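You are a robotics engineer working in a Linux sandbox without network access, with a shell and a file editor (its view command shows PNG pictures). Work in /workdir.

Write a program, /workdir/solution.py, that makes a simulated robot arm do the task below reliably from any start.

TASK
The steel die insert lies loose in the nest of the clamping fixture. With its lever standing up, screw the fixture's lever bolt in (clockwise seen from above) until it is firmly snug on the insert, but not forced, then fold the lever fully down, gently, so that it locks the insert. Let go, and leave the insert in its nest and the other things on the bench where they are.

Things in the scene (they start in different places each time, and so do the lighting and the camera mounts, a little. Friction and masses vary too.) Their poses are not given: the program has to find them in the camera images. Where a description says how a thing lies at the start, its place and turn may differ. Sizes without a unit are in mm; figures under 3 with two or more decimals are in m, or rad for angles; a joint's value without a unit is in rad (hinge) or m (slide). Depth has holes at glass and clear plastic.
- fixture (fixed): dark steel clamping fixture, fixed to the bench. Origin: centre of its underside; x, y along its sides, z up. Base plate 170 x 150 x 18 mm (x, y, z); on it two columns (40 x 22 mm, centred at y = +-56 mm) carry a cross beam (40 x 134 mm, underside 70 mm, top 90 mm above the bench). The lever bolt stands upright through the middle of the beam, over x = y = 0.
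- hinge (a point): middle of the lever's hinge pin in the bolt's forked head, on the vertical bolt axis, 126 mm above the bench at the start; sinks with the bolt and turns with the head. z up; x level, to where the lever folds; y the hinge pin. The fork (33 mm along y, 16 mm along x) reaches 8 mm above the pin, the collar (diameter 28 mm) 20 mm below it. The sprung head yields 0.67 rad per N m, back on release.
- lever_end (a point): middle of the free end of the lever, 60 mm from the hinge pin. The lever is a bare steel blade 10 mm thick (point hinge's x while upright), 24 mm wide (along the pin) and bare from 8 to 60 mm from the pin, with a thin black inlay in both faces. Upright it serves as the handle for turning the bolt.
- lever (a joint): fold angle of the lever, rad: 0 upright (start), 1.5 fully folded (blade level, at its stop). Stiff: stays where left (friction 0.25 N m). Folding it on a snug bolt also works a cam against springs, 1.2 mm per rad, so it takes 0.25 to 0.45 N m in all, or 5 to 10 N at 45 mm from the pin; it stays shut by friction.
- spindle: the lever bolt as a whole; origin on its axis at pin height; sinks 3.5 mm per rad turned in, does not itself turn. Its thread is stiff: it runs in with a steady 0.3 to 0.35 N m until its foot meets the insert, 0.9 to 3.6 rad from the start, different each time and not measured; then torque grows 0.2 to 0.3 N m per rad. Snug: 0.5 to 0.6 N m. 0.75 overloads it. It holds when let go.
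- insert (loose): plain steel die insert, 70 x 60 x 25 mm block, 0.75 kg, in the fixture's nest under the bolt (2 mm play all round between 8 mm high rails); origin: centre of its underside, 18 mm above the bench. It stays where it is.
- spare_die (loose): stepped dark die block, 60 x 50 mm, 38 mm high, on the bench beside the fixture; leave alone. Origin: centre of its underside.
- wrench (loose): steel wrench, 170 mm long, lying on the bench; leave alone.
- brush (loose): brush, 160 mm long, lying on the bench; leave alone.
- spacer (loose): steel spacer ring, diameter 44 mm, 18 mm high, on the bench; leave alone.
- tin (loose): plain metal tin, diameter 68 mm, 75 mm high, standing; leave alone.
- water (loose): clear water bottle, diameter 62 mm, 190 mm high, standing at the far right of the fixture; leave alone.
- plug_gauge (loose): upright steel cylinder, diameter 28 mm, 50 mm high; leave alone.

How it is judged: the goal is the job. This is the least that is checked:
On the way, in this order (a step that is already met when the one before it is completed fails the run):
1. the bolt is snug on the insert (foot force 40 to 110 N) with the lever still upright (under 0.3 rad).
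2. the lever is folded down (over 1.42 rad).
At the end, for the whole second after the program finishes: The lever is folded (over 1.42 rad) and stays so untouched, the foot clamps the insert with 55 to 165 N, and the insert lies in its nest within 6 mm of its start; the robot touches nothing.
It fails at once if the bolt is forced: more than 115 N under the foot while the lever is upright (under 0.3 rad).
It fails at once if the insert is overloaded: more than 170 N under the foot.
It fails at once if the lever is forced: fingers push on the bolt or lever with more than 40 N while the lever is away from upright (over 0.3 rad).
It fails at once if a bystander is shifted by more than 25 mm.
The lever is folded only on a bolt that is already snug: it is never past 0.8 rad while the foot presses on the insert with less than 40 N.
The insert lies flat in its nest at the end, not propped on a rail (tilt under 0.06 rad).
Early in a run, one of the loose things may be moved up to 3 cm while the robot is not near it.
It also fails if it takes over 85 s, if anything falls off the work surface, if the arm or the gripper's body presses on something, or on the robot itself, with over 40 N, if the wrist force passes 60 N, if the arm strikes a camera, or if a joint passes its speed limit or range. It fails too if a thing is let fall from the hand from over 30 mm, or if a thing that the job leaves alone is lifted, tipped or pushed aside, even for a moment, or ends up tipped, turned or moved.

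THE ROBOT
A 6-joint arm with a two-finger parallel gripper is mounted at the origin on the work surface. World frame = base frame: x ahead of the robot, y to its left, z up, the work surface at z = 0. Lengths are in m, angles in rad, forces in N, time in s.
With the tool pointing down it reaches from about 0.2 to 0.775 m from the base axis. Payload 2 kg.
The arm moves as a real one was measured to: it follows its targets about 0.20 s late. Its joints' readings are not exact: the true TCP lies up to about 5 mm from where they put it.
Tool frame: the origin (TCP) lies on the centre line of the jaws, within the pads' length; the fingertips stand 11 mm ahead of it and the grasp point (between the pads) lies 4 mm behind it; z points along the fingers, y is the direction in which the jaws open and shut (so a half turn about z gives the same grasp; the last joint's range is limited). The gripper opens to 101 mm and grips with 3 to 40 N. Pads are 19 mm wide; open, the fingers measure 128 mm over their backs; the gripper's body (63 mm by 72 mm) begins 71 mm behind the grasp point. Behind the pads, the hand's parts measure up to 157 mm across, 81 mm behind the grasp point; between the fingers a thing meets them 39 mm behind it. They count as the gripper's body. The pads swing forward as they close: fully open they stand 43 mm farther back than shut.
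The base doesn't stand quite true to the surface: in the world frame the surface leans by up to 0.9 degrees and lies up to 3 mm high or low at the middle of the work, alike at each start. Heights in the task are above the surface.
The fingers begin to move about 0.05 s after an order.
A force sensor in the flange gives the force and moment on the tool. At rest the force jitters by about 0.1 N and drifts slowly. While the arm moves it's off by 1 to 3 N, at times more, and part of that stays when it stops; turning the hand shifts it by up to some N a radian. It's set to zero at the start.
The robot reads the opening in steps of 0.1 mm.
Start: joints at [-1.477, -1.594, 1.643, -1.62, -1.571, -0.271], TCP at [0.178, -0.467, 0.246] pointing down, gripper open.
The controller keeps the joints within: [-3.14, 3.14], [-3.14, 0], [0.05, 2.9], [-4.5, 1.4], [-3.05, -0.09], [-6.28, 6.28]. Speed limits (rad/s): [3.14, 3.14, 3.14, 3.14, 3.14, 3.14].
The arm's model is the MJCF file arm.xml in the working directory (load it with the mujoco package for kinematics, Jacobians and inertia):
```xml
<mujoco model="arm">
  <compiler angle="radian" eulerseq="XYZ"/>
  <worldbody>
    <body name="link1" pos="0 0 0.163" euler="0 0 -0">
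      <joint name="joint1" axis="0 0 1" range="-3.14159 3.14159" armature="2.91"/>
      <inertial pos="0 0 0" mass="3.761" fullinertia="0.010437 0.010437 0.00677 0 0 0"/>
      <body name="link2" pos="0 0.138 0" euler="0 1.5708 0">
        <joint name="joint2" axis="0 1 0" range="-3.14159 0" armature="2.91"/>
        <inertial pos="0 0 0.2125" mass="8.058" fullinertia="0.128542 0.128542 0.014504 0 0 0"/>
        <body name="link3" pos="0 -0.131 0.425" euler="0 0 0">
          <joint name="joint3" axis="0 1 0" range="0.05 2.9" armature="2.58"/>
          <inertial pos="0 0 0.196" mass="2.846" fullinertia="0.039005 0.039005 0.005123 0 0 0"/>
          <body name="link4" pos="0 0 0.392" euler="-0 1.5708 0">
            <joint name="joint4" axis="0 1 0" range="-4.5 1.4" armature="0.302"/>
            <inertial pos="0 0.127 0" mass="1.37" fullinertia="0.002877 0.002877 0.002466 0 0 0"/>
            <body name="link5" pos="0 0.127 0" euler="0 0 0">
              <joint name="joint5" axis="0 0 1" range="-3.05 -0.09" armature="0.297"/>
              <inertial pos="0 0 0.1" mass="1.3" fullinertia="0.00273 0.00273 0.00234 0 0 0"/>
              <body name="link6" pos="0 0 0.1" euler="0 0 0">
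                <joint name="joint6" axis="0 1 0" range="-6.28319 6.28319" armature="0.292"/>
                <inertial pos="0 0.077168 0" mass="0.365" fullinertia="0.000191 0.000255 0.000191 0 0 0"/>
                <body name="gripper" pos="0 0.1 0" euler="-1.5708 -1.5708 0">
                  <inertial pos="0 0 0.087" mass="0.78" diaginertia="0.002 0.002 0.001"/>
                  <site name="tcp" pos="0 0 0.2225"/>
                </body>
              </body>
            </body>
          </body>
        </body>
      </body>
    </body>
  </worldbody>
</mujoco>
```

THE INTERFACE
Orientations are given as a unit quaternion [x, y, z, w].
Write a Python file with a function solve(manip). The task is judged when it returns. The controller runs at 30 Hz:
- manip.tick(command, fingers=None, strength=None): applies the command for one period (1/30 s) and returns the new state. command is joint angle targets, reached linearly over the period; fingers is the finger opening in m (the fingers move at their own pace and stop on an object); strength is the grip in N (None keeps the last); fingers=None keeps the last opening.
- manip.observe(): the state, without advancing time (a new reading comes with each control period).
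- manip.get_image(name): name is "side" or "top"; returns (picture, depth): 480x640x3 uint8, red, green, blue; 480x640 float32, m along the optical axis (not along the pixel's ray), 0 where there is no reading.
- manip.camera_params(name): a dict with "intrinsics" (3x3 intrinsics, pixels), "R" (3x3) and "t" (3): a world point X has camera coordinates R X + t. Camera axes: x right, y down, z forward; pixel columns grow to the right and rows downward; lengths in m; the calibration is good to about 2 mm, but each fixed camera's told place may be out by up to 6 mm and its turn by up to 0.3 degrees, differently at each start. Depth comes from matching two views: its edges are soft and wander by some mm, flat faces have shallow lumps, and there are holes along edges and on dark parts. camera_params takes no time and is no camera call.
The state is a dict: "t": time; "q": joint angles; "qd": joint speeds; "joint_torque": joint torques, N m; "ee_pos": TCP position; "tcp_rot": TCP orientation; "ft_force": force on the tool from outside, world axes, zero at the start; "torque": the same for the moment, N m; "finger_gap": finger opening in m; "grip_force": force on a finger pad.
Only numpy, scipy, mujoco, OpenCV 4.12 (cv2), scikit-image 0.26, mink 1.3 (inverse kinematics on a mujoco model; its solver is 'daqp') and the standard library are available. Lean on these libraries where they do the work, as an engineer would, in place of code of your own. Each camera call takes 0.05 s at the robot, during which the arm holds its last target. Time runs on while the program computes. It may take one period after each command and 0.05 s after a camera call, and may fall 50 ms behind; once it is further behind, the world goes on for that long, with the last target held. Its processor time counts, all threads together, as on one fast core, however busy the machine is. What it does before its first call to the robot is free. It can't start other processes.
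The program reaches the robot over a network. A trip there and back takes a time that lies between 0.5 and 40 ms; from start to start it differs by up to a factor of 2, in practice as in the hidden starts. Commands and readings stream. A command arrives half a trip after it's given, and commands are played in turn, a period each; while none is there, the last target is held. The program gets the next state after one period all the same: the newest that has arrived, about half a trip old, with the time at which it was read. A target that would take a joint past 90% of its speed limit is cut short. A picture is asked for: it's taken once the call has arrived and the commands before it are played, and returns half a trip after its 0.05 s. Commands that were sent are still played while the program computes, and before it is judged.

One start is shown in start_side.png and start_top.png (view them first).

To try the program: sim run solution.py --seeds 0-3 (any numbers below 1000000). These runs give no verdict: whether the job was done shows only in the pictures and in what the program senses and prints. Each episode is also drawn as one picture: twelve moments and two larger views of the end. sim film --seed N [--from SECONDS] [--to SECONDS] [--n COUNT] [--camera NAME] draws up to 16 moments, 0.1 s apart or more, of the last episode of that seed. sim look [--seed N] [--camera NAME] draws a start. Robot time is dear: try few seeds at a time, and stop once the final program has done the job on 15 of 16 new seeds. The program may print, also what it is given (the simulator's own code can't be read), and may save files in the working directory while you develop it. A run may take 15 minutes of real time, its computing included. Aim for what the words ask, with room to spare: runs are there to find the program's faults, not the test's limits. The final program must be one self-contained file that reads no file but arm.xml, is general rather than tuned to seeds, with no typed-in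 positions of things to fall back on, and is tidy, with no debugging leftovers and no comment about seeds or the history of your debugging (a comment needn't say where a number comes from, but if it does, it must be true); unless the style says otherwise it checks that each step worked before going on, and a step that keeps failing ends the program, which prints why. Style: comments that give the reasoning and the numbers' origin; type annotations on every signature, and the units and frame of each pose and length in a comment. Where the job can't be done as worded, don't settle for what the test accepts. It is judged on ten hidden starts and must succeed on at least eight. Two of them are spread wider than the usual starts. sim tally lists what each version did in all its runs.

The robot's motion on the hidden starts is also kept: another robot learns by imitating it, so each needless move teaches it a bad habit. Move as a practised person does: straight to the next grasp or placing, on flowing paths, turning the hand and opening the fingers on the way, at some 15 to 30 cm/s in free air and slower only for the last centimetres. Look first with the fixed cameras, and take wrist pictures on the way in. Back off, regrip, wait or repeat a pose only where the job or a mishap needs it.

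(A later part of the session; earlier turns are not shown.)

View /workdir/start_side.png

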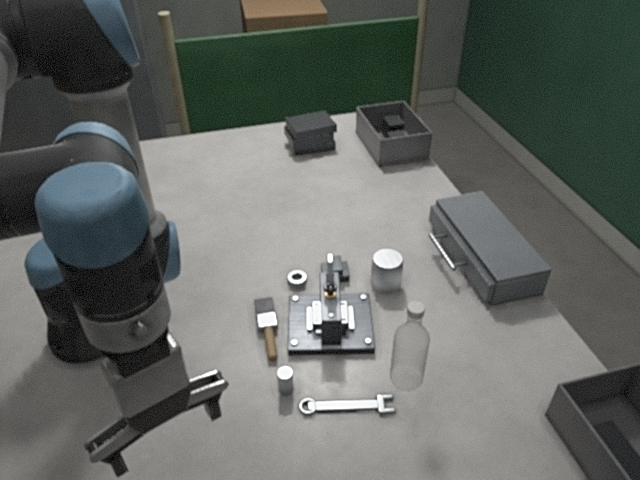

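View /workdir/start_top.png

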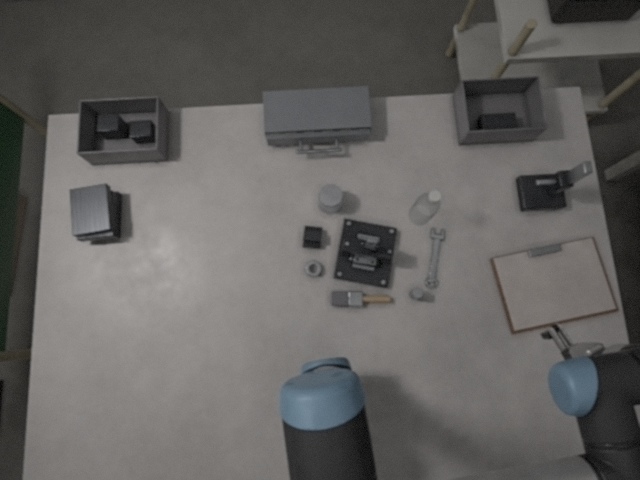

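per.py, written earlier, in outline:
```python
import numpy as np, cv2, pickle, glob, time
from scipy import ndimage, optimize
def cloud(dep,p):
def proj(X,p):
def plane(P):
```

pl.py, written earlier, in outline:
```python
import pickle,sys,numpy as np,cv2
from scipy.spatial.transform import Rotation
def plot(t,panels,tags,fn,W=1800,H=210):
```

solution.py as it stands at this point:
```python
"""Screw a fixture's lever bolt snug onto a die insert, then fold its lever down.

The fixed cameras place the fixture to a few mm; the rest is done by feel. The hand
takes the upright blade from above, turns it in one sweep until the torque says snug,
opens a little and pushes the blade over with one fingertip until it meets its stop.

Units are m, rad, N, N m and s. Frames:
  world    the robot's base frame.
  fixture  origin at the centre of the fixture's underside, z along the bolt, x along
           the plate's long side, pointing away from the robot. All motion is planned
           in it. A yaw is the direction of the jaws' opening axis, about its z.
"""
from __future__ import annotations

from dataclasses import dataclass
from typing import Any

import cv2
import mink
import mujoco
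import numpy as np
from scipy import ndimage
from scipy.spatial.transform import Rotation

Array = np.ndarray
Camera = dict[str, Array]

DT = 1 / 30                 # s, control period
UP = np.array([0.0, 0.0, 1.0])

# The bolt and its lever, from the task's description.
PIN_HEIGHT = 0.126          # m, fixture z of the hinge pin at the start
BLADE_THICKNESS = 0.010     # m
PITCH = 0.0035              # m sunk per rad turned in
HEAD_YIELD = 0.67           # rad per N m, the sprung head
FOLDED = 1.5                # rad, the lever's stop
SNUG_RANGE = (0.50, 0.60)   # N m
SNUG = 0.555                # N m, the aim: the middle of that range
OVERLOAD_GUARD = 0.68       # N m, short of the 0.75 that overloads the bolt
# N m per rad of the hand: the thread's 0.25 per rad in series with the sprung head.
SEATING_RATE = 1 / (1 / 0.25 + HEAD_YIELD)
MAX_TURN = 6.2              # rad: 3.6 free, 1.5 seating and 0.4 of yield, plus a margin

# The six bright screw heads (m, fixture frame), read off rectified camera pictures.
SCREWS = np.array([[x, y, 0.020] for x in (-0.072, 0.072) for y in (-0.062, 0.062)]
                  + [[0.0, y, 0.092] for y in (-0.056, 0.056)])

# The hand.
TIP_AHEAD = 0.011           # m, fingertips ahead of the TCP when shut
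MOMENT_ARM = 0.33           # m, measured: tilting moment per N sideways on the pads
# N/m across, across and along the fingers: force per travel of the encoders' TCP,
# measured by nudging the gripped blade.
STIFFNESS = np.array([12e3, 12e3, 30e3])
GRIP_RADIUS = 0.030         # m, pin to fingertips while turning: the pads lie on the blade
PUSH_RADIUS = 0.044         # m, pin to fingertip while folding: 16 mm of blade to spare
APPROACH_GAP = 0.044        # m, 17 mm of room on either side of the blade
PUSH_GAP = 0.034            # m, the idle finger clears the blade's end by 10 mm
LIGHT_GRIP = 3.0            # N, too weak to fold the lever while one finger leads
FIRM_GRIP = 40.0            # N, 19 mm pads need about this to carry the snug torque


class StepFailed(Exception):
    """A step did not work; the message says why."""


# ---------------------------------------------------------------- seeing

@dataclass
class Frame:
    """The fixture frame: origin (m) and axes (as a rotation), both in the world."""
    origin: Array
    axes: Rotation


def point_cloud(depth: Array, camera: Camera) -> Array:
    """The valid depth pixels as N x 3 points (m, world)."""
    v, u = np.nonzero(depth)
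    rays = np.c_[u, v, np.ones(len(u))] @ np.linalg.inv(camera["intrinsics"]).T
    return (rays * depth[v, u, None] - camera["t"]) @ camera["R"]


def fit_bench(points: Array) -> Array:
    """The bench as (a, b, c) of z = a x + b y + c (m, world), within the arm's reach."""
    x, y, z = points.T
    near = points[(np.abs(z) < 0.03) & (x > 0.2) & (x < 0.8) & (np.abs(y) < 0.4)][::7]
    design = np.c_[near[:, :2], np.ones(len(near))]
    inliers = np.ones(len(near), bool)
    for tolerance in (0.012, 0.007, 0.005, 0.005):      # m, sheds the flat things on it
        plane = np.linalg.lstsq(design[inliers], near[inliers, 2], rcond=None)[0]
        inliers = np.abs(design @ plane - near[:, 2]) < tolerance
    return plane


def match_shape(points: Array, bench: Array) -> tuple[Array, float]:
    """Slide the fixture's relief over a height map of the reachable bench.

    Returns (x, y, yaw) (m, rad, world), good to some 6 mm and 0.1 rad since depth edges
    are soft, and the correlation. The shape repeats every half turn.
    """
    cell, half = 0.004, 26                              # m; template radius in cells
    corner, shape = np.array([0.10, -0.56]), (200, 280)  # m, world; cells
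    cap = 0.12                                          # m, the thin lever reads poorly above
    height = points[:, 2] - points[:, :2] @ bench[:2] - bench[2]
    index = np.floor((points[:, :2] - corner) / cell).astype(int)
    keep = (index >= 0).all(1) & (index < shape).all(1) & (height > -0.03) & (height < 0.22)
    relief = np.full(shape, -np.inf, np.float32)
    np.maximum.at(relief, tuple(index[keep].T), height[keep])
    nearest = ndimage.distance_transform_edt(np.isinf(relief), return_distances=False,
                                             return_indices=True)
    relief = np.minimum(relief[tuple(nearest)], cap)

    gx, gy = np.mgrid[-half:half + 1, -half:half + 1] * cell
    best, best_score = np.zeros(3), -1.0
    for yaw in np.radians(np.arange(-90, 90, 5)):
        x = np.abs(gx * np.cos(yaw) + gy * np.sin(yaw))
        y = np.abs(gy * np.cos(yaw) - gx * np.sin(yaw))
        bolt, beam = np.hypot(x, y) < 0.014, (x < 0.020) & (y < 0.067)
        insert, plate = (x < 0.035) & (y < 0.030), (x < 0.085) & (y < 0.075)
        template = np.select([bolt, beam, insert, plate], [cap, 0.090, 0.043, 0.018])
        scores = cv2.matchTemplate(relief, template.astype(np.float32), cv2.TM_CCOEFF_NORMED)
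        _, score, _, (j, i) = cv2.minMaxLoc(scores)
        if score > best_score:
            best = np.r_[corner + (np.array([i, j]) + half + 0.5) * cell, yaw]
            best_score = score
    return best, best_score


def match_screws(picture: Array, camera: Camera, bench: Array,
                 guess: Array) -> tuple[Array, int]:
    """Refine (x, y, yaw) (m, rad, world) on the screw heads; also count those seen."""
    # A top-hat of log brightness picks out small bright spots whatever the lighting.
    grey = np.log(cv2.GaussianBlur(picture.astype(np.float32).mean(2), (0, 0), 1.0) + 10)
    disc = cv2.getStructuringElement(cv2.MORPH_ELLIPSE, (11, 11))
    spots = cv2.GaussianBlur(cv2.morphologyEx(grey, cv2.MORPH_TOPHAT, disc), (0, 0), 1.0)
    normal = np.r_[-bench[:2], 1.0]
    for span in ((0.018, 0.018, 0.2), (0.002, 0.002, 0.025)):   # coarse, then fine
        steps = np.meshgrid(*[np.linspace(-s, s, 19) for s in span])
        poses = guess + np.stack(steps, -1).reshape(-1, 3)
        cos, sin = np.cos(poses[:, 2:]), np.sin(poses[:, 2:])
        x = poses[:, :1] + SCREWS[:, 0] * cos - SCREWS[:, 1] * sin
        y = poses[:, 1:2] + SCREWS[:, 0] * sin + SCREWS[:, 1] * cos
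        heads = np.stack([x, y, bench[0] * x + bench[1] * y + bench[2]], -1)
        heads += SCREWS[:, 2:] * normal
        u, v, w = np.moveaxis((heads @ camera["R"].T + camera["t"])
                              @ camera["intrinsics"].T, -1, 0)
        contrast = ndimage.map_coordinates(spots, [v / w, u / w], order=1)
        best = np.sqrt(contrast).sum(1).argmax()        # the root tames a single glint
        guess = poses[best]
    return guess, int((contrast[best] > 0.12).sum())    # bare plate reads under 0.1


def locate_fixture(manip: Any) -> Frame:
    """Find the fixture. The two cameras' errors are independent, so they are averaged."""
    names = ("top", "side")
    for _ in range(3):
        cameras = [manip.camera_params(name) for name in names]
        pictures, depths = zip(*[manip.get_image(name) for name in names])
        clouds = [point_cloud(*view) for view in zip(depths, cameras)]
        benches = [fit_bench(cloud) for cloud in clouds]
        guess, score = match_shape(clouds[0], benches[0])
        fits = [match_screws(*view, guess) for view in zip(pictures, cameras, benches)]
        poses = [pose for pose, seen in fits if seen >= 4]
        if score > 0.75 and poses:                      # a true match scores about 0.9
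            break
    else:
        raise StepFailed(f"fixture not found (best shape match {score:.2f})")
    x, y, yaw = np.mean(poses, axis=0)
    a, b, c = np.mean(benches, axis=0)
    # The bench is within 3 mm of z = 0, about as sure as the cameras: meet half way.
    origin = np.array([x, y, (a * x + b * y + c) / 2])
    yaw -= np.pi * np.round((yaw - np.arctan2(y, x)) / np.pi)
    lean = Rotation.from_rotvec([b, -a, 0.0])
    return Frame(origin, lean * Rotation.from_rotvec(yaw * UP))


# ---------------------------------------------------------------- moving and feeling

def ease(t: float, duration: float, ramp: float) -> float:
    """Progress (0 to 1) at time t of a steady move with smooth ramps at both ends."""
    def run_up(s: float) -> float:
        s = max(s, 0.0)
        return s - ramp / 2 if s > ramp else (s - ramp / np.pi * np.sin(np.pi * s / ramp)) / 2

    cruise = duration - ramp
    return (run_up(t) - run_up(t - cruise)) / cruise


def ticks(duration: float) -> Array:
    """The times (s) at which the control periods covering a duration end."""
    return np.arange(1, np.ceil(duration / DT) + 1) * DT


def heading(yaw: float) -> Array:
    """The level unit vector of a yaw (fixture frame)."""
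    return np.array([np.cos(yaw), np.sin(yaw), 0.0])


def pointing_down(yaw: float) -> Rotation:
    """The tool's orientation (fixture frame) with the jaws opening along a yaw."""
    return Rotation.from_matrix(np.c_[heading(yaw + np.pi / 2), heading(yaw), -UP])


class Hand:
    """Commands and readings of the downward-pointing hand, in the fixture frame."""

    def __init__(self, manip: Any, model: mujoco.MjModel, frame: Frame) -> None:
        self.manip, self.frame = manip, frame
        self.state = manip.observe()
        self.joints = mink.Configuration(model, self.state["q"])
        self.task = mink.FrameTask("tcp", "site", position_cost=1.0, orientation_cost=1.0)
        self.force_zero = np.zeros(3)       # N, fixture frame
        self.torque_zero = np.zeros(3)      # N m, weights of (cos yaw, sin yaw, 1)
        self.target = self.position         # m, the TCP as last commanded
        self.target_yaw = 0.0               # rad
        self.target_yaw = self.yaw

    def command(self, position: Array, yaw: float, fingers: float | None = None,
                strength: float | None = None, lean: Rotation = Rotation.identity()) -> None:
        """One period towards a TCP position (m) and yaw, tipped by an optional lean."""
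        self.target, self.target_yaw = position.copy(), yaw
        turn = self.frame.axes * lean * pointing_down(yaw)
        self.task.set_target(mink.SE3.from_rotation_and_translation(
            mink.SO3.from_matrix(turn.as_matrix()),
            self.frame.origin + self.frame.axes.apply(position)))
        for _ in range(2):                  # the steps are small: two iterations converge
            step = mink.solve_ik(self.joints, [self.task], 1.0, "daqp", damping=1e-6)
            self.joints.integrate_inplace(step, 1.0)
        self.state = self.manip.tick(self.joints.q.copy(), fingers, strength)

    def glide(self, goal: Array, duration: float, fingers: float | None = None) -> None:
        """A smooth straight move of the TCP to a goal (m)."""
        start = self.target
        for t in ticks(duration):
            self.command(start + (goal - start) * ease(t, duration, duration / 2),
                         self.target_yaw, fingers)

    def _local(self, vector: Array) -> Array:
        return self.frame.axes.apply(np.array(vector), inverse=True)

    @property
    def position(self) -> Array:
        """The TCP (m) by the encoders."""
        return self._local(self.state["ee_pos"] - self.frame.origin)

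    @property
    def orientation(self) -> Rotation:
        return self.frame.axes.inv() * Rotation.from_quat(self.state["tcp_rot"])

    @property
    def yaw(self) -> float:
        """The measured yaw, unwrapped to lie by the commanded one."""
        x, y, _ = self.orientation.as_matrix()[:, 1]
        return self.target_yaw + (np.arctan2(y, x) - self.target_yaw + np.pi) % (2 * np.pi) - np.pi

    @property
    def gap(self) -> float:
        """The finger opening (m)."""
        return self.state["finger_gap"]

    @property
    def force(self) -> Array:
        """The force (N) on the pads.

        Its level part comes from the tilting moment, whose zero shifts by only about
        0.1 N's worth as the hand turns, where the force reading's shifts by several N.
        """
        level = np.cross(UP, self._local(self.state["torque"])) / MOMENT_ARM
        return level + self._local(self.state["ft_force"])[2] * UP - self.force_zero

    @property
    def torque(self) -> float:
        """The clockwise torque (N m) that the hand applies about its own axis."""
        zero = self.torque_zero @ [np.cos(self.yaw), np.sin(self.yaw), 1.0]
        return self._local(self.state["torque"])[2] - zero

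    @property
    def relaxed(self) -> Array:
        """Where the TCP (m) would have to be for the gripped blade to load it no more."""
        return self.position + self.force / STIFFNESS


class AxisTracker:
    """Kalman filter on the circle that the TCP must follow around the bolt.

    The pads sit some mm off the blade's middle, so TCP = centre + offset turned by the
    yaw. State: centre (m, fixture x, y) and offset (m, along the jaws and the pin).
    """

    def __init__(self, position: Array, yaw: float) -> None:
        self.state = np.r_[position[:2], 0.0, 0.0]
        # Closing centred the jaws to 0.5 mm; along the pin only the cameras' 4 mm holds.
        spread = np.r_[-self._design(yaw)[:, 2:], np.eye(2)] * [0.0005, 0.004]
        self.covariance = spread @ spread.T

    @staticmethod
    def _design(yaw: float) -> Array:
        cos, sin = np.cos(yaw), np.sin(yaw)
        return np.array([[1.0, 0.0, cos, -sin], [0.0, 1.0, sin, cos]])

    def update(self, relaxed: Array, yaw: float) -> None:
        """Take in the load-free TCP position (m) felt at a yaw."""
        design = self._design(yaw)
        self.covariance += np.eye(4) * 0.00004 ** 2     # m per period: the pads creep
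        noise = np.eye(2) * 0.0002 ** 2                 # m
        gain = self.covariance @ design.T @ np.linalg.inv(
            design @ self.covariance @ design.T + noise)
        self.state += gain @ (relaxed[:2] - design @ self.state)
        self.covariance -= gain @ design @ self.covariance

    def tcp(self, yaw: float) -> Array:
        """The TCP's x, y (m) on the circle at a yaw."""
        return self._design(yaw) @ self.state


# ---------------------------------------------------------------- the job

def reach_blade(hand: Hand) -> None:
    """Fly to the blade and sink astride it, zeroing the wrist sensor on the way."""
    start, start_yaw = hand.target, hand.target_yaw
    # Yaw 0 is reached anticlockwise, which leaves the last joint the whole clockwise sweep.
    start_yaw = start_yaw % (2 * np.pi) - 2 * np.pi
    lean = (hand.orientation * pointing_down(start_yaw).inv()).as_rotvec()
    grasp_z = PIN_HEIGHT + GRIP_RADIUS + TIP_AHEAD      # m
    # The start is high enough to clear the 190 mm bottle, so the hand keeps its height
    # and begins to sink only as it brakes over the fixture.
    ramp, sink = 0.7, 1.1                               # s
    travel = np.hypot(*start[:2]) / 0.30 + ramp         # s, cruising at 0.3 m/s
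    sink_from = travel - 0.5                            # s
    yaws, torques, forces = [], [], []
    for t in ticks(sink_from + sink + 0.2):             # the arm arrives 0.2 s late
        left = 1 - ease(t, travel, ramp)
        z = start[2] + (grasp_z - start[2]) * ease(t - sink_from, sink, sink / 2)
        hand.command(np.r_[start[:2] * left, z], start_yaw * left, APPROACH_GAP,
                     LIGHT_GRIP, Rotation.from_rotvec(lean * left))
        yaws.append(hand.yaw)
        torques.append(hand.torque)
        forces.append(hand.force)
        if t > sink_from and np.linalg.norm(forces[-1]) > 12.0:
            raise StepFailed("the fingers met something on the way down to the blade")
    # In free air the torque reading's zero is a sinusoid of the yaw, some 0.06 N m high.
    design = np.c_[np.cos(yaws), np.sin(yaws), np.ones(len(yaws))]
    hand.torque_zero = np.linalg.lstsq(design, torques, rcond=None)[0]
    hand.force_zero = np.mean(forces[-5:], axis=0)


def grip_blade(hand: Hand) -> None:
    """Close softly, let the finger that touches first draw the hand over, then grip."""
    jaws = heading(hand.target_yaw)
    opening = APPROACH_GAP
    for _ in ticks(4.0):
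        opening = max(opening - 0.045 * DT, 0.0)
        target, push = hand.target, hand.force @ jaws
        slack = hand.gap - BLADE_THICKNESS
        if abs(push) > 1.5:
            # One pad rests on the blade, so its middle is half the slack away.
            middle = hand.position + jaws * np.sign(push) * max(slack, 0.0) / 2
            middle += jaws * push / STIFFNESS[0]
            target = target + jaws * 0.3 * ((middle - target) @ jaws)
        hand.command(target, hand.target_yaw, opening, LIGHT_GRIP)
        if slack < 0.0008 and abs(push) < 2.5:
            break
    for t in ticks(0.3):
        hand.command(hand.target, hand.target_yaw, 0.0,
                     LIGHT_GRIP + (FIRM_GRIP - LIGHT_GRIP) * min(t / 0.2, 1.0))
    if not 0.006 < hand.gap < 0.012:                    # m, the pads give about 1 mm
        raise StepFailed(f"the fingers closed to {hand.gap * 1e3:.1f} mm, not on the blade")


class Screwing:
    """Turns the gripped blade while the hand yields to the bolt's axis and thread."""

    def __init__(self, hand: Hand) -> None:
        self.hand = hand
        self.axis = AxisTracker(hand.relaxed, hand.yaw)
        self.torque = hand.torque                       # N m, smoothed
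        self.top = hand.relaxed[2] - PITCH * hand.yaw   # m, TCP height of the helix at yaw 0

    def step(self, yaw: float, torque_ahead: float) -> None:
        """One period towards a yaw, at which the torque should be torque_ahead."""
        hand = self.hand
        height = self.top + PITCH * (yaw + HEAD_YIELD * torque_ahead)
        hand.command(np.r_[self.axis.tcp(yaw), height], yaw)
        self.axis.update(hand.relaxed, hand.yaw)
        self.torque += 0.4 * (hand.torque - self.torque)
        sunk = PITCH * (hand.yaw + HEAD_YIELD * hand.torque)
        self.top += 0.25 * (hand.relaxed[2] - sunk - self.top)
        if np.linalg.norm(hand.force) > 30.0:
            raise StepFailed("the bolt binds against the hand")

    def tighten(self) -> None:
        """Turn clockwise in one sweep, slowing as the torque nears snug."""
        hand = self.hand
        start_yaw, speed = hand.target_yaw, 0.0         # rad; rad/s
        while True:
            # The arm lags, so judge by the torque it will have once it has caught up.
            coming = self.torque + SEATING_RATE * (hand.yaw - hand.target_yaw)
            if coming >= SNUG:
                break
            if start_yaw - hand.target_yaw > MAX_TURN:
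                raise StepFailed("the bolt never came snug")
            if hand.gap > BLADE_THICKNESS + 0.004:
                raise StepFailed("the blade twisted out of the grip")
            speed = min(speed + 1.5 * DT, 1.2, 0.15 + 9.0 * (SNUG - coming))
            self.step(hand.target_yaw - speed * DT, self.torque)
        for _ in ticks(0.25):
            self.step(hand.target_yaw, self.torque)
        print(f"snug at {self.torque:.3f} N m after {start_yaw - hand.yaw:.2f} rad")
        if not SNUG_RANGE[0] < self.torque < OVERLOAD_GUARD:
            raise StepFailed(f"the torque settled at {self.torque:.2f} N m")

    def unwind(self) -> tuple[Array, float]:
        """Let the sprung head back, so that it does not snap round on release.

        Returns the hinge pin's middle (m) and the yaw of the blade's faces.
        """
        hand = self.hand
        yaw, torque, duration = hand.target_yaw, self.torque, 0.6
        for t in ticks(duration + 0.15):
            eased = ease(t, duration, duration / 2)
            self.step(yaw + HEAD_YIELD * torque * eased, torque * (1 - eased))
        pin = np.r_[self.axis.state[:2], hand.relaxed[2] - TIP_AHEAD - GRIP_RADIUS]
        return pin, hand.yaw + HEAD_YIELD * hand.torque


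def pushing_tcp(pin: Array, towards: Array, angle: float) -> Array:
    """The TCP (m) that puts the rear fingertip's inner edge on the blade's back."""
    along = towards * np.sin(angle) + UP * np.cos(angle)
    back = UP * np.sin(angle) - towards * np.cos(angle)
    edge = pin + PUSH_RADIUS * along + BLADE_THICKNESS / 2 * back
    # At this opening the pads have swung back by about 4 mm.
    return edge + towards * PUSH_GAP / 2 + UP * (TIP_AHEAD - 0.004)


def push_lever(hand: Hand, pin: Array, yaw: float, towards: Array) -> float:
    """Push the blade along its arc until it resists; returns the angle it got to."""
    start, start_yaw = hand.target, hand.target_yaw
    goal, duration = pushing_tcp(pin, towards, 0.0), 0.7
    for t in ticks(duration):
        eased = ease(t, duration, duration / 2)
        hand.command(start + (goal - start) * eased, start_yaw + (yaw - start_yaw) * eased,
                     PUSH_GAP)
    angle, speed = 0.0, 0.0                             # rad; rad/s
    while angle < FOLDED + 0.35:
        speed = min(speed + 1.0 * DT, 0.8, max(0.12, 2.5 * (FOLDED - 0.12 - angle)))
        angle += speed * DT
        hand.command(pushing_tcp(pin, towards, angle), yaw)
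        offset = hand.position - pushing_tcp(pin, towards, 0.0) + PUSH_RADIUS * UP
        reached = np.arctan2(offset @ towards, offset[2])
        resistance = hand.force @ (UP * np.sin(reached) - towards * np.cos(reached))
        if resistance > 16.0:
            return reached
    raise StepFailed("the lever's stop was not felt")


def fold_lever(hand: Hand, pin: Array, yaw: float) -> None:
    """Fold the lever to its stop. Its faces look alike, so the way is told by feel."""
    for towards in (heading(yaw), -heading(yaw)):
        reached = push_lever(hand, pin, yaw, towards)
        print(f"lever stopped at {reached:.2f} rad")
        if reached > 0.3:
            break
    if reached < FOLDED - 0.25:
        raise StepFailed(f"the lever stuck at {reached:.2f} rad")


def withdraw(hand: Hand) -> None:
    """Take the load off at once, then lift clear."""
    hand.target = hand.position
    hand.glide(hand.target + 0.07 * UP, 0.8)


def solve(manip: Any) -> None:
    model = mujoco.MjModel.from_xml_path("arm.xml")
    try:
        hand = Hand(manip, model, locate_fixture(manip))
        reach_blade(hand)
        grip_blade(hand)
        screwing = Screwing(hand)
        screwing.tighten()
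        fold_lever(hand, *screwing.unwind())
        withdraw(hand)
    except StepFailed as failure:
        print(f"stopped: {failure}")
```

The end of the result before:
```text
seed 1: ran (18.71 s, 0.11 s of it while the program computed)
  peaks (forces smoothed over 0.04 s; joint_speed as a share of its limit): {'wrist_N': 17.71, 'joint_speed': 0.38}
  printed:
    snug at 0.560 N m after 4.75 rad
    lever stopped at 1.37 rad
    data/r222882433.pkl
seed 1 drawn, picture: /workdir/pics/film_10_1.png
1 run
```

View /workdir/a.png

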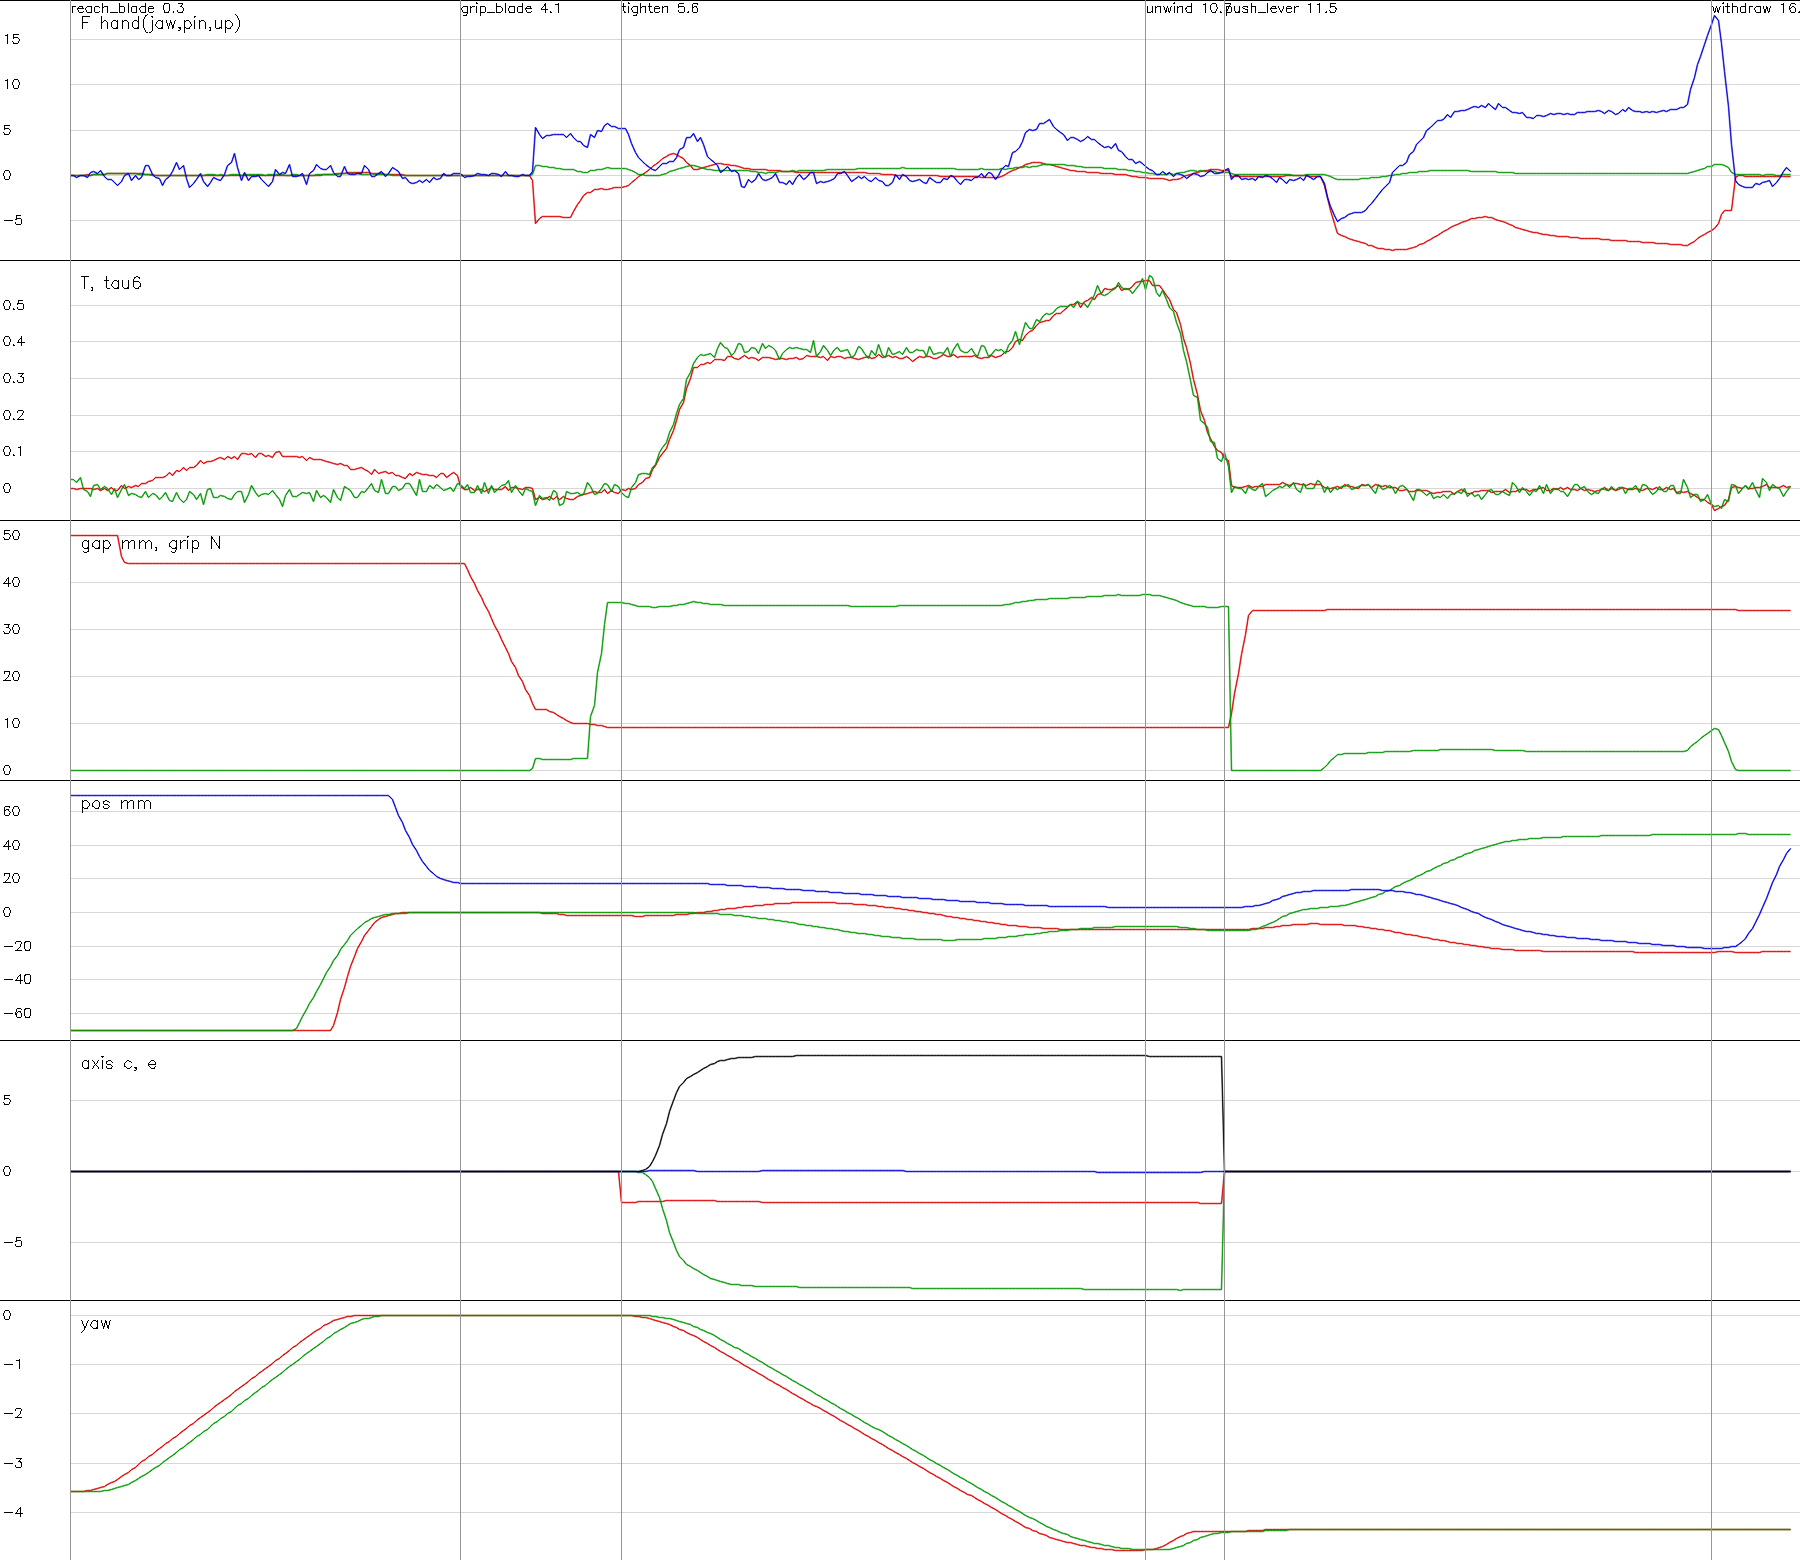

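```bash
cd /workdir; cat > ends.py <<'E'
import pickle,sys,numpy as np,cv2
from per import proj
out=[]
for f in sys.argv[1:]:
    d=pickle.load(open(f,'rb'));o,R=d['frame'];(im,dep),p=d['end']['side'];W=lambda X:o+np.array(X)@R.T
    u,v=proj(W([0,0,.11]),p).astype(int);h=60;k=4
    c=cv2.resize(np.ascontiguousarray(cv2.copyMakeBorder(im,h,h,h,h,0)[v:v+2*h,u:u+2*h,::-1]),None,fx=k,fy=k,interpolation=cv2.INTER_CUBIC)
    c=(255*(c/255)**.7).astype(np.uint8)
    if 'pin' in d:
        pin,yaw,tw=d['pin'][:3];pin=np.r_[0,0,pin[2]];s=np.cross([0,0,1],tw)
        for a in(-1,1):
            x=(proj(W(pin+.06*(tw*np.sin(1.5)+np.array([0,0,np.cos(1.5)]))+a*.012*s),p)-[u-h,v-h]+.5)*k;cv2.circle(c,tuple(x.astype(int)),2,(0,0,255),-1)
    cv2.putText(c,f[-10:-4],(5,20),0,.6,(255,0,0));out.append(c)
while len(out)%4 and len(out)>4: out.append(out[0]*0)
cv2.imwrite('b.png',np.vstack([np.hstack(out[i:i+4]) for i in range(0,len(out),4)]))
E
python ends.py $(ls -t data/r*|head -1); sim film --seed 1 --from 11 --to 17.5 --n 12
```

View /workdir/b.png

View /workdir/pics/film_10_1.png

```text
picture: /workdir/pics/part_1_1.png
```

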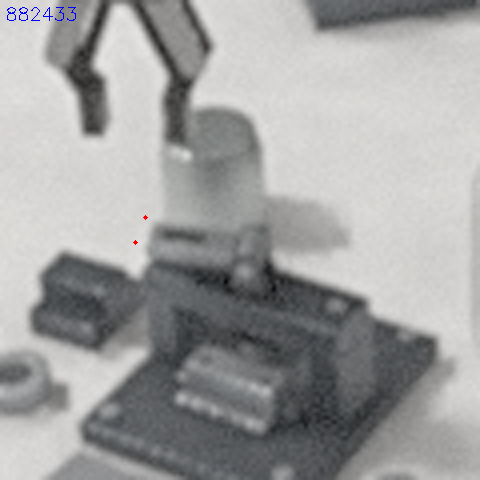

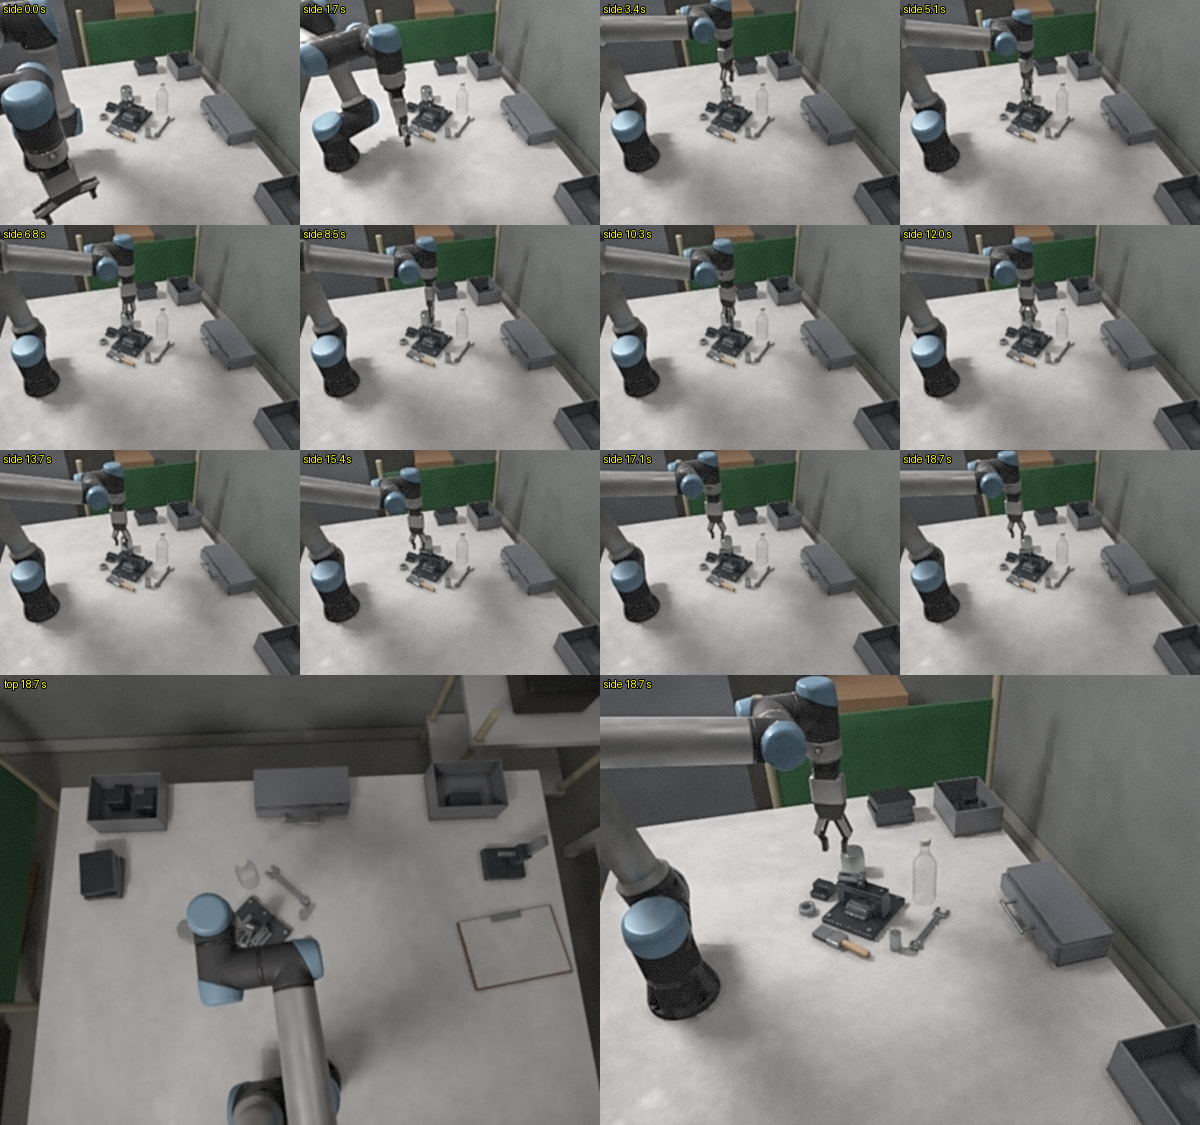

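```bash
cd /workdir; python - <<'E'
s=open('solution.py').read()
s=s.replace('''    for t in ticks(0.3):
        hand.command(hand.target, hand.target_yaw, 0.0,
                     LIGHT_GRIP + (FIRM_GRIP - LIGHT_GRIP) * min(t / 0.2, 1.0))
''','''    for _ in ticks(0.2):
        hand.command(hand.target, hand.target_yaw, 0.0, FIRM_GRIP)
''')
s=s.replace('''        offset = hand.position - pushing_tcp(pin, towards, 0.0) + PUSH_RADIUS * UP
        reached = np.arctan2(offset @ towards, offset[2])
''','''        edge = hand.position - towards * PUSH_GAP / 2 - UP * (TIP_AHEAD - 0.004) - pin
        reached = np.arctan2(edge @ towards, edge[2]) + np.arctan(BLADE_THICKNESS / 2 / PUSH_RADIUS)
''').replace('resistance > 16.0','resistance > 18.0')
open('solution.py','w').write(s)
E
cat > st.py <<'E'
from pl import *
np.set_printoptions(precision=1,suppress=True,linewidth=200,floatmode='fixed',sign=' ')
for f in sys.argv[1:]:
    d,L=load(f);o,R=d['frame'];tag=L['tag'];k=np.where(tag=='tighten')[0]
    if not len(k): print(f,'none');continue
    ax=L['ax'][k[-1]];c=o+R@np.r_[ax[:2],0];qdd=np.gradient(L['qd'][:,5])*30;tau=L['joint_torque'][:,5]-.217*qdd-.022*L['qd'][:,5]
    pl=k[(L['yaw'][k]<-.6)&(L['yaw'][k]>-1.05)];u=np.where(tag=='unwind')[0];Fn=np.linalg.norm(L['F'],axis=1);pu=np.where(tag=='push_lever')[0]
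    print(f[-10:-4],'xy %.3f %.3f w %.2f'%(o[0],o[1],np.arctan2(R[1,0],R[0,0])),'c',ax[:2]*1e3,'e',ax[2:]*1e3,'cw',(c-o)[:2]*1e3,'top',(d['fits'][0][0][0][:2]-c[:2])*1e3,'side',(d['fits'][1][0][0][:2]-c[:2])*1e3,[x[0][1] for x in d['fits']],
      'plat %.3f/%.3f end %.3f/%.3f'%(L['T'][pl].mean(),tau[pl].mean(),L['T'][k[-6:]].mean(),tau[k[-6:]].mean()),'res %.2f'%L['T'][u[-1]],'Ft %.0f Ff %.0f'%(Fn[k].max(),Fn[pu[0]:].max()),'gap %.1f'%(L['finger_gap'][k].max()*1e3),'grip %.0f'%L['grip_force'][k[5]],'T %.1f'%L['t'][-1])
E
python mkdev.py; sim run dev.py --seeds 2-7 | grep -v drawn; python st.py $(ls -tr data/r*)
```

```text
seed 2: ran (18.64 s, 0.17 s of it while the program computed)
  peaks (forces smoothed over 0.04 s; joint_speed as a share of its limit): {'wrist_N': 23.08, 'joint_speed': 0.38}
  printed:
    snug at 0.563 N m after 3.53 rad
    lever stopped at 1.58 rad
    data/r222951394.pkl
seed 3: ran (17.8 s, 0.1 s of it while the program computed)
  peaks (forces smoothed over 0.04 s; joint_speed as a share of its limit): {'wrist_N': 21.25, 'joint_speed': 0.38}
  printed:
    snug at 0.566 N m after 4.07 rad
    lever stopped at 1.51 rad
    data/r222950440.pkl
seed 4: ran (17.78 s, 0.24 s of it while the program computed)
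  peaks (forces smoothed over 0.04 s; joint_speed as a share of its limit): {'wrist_N': 21.54, 'joint_speed': 0.38}
  printed:
    snug at 0.554 N m after 3.56 rad
    lever stopped at 1.53 rad
    data/r222952543.pkl
seed 5: ran (17.32 s, 0.12 s of it while the program computed)
  peaks (forces smoothed over 0.04 s; joint_speed as a share of its limit): {'wrist_N': 22.67, 'joint_speed': 0.38}
  printed:
    snug at 0.550 N m after 2.70 rad
    lever stopped at 1.59 rad
    data/r222953182.pkl
seed 6: ran (17.04 s, 0.12 s of it while the program computed)
  peaks (forces smoothed over 0.04 s; joint_speed as a share of its limit): {'wrist_N': 20.89, 'joint_speed': 0.38}
  printed:
    snug at 0.553 N m after 2.29 rad
    lever stopped at 1.61 rad
    data/r222979539.pkl
seed 7: ran (18.32 s, 0.13 s of it while the program computed)
  peaks (forces smoothed over 0.04 s; joint_speed as a share of its limit): {'wrist_N': 24.4, 'joint_speed': 0.38}
  printed:
    snug at 0.552 N m after 3.88 rad
    lever stopped at 1.56 rad
    data/r222982137.pkl
6 run
882433 xy 0.434 0.166 w 0.80 c [-2.2 -8.4] e [-0.1  8.1] cw [ 4.4 -7.4] top [-6.7 12.5] side [-2.2  2.3] [6, 5] plat 0.356/0.355 end 0.555/0.546 res 0.10 Ft 6 Ff 19 gap 9.1 grip 35 T 17.0
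950440 xy 0.438 -0.004 w 0.34 c [-2.7 -3.6] e [ 0.0  3.5] cw [-1.3 -4.4] top [ 0.0  0.6] side [ 2.7  8.1] [6, 6] plat 0.350/0.351 end 0.561/0.560 res 0.07 Ft 7 Ff 22 gap 8.8 grip 44 T 16.1
951394 xy 0.584 0.142 w -0.07 c [-2.1 -7.0] e [ 0.0  6.9] cw [-2.5 -6.8] top [ 4.2  5.0] side [ 0.9  8.6] [6, 6] plat 0.352/0.350 end 0.560/0.556 res 0.09 Ft 6 Ff 23 gap 8.7 grip 43 T 16.9
952543 xy 0.562 0.004 w -0.37 c [ 6.4 -2.1] e [-0.1  2.1] cw [ 5.2 -4.3] top [-5.3  2.1] side [-5.0  6.5] [6, 5] plat 0.343/0.344 end 0.553/0.554 res 0.08 Ft 9 Ff 22 gap 8.8 grip 44 T 16.1
953182 xy 0.492 0.046 w -0.02 c [ 4.0 -3.6] e [-0.1  3.6] cw [ 3.9 -3.7] top [-3.2  2.8] side [-4.6  4.6] [6, 5] plat 0.333/0.345 end 0.550/0.556 res 0.07 Ft 11 Ff 23 gap 8.7 grip 43 T 15.6
979539 xy 0.503 -0.098 w 0.10 c [ 0.9 -3.1] e [-0.1  3.2] cw [ 1.2 -3.0] top [-2.6  2.4] side [ 0.3  3.7] [6, 6] plat 0.354/0.346 end 0.553/0.561 res 0.09 Ft 6 Ff 21 gap 8.7 grip 44 T 15.3
982137 xy 0.456 0.059 w -0.04 c [ 3.5 -5.5] e [-0.0  5.4] cw [ 3.3 -5.6] top [-2.7  2.2] side [-4.0  9.1] [6, 5] plat 0.352/0.352 end 0.558/0.553 res 0.10 Ft 11 Ff 25 gap 8.8 grip 43 T 16.6
```

```bash
cd /workdir; cat > an.py <<'E'
from pl import *
import glob,solution as S
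np.set_printoptions(precision=2,suppress=True,linewidth=200)
for f in sorted(glob.glob('data/r*')):
    d,L=load(f);tag=L['tag'];u=tag=='unwind';pin,yaw,tw=d['pin']
    sl=np.polyfit(L['T'][u],L['yaw'][u],1)[0]
    k=tag=='push_lever';e=L['pos'][k]-tw*.017-[0,0,.007]-pin;a=np.arctan2(e@tw,e[:,2])+.113;F=L['F'][k]
    res=F[:,2]*np.sin(a)-(F@tw)*np.cos(a);rad=F[:,2]*np.cos(a)+(F@tw)*np.sin(a)
    i=np.where(res<res[-25]+1)[0][-1]
    r=tag=='reach_blade';P=L['pos'][r];j=np.argmax(P[:,2]-.011<.195)
    print(f[-10:-4],'yield %.2f'%sl,'res',np.interp([.1,.3,.6,.9,1.2,1.35],np.maximum.accumulate(a[20:]),res[20:]),'max %.1f'%res[:i].max(),'rad %.1f'%abs(rad).max(),'knee %.2f'%a[i],'oz %.1f'%(d['frame'][0][2]*1e3),'xy@195 %.1f'%(np.hypot(*P[j,:2])*1e3),'pinz %.3f'%pin[2])
    (im,dep),cam=d['img']['top'];P=S.point_cloud(dep,cam);b=S.fit_bench(P);g,s=S.match_shape(P,b)
    far=np.hypot(*(P[:,:2]-g[:2]).T)>.12;print('    score %.2f, best elsewhere %.2f'%(s,S.match_shape(P[far],b)[1]),(g[:2]-d['fits'][0][0][0][:2])*1e3)
E
python an.py; python ends.py $(ls -tr data/r*)
```

View /workdir/b.png

```text
882433 yield -0.75 res [6.97 8.05 8.86 8.89 8.58 8.31] max 9.3 rad 6.7 knee 1.45 oz -2.0 xy@195 0.5 pinz 0.112
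    score 0.92, best elsewhere 0.72 [ 6.22 -0.89]
950440 yield -0.71 res [6.55 7.28 8.9  9.6  8.82 8.59] max 10.0 rad 7.3 knee 1.48 oz -1.3 xy@195 0.8 pinz 0.115
    score 0.95, best elsewhere 0.71 [ 1.56 -2.22]
951394 yield -0.74 res [5.97 6.52 8.29 9.53 9.44 8.97] max 9.8 rad 10.5 knee 1.57 oz 0.9 xy@195 0.4 pinz 0.117
    score 0.90, best elsewhere 0.73 [ 4.   -2.67]
952543 yield -0.72 res [6.02 6.62 7.93 8.85 8.92 8.83] max 9.5 rad 7.6 knee 1.51 oz -2.8 xy@195 0.7 pinz 0.117
    score 0.90, best elsewhere 0.77 [ 3.78 -3.78]
953182 yield -0.72 res [ 6.67  7.77  9.29 10.06 10.07  9.76] max 10.4 rad 8.9 knee 1.57 oz 1.2 xy@195 0.7 pinz 0.120
    score 0.93, best elsewhere 0.76 [1.56 0.89]
979539 yield -0.73 res [7.08 8.26 9.25 9.9  9.95 9.84] max 10.5 rad 8.5 knee 1.59 oz 1.4 xy@195 0.8 pinz 0.121
    score 0.94, best elsewhere 0.75 [ 4.22 -3.11]
982137 yield -0.74 res [ 6.52  7.32  9.18 10.61  9.9   9.5 ] max 10.7 rad 10.3 knee 1.54 oz 0.6 xy@195 0.7 pinz 0.116
    score 0.92, best elsewhere 0.72 [ 1.56 -2.  ]
```

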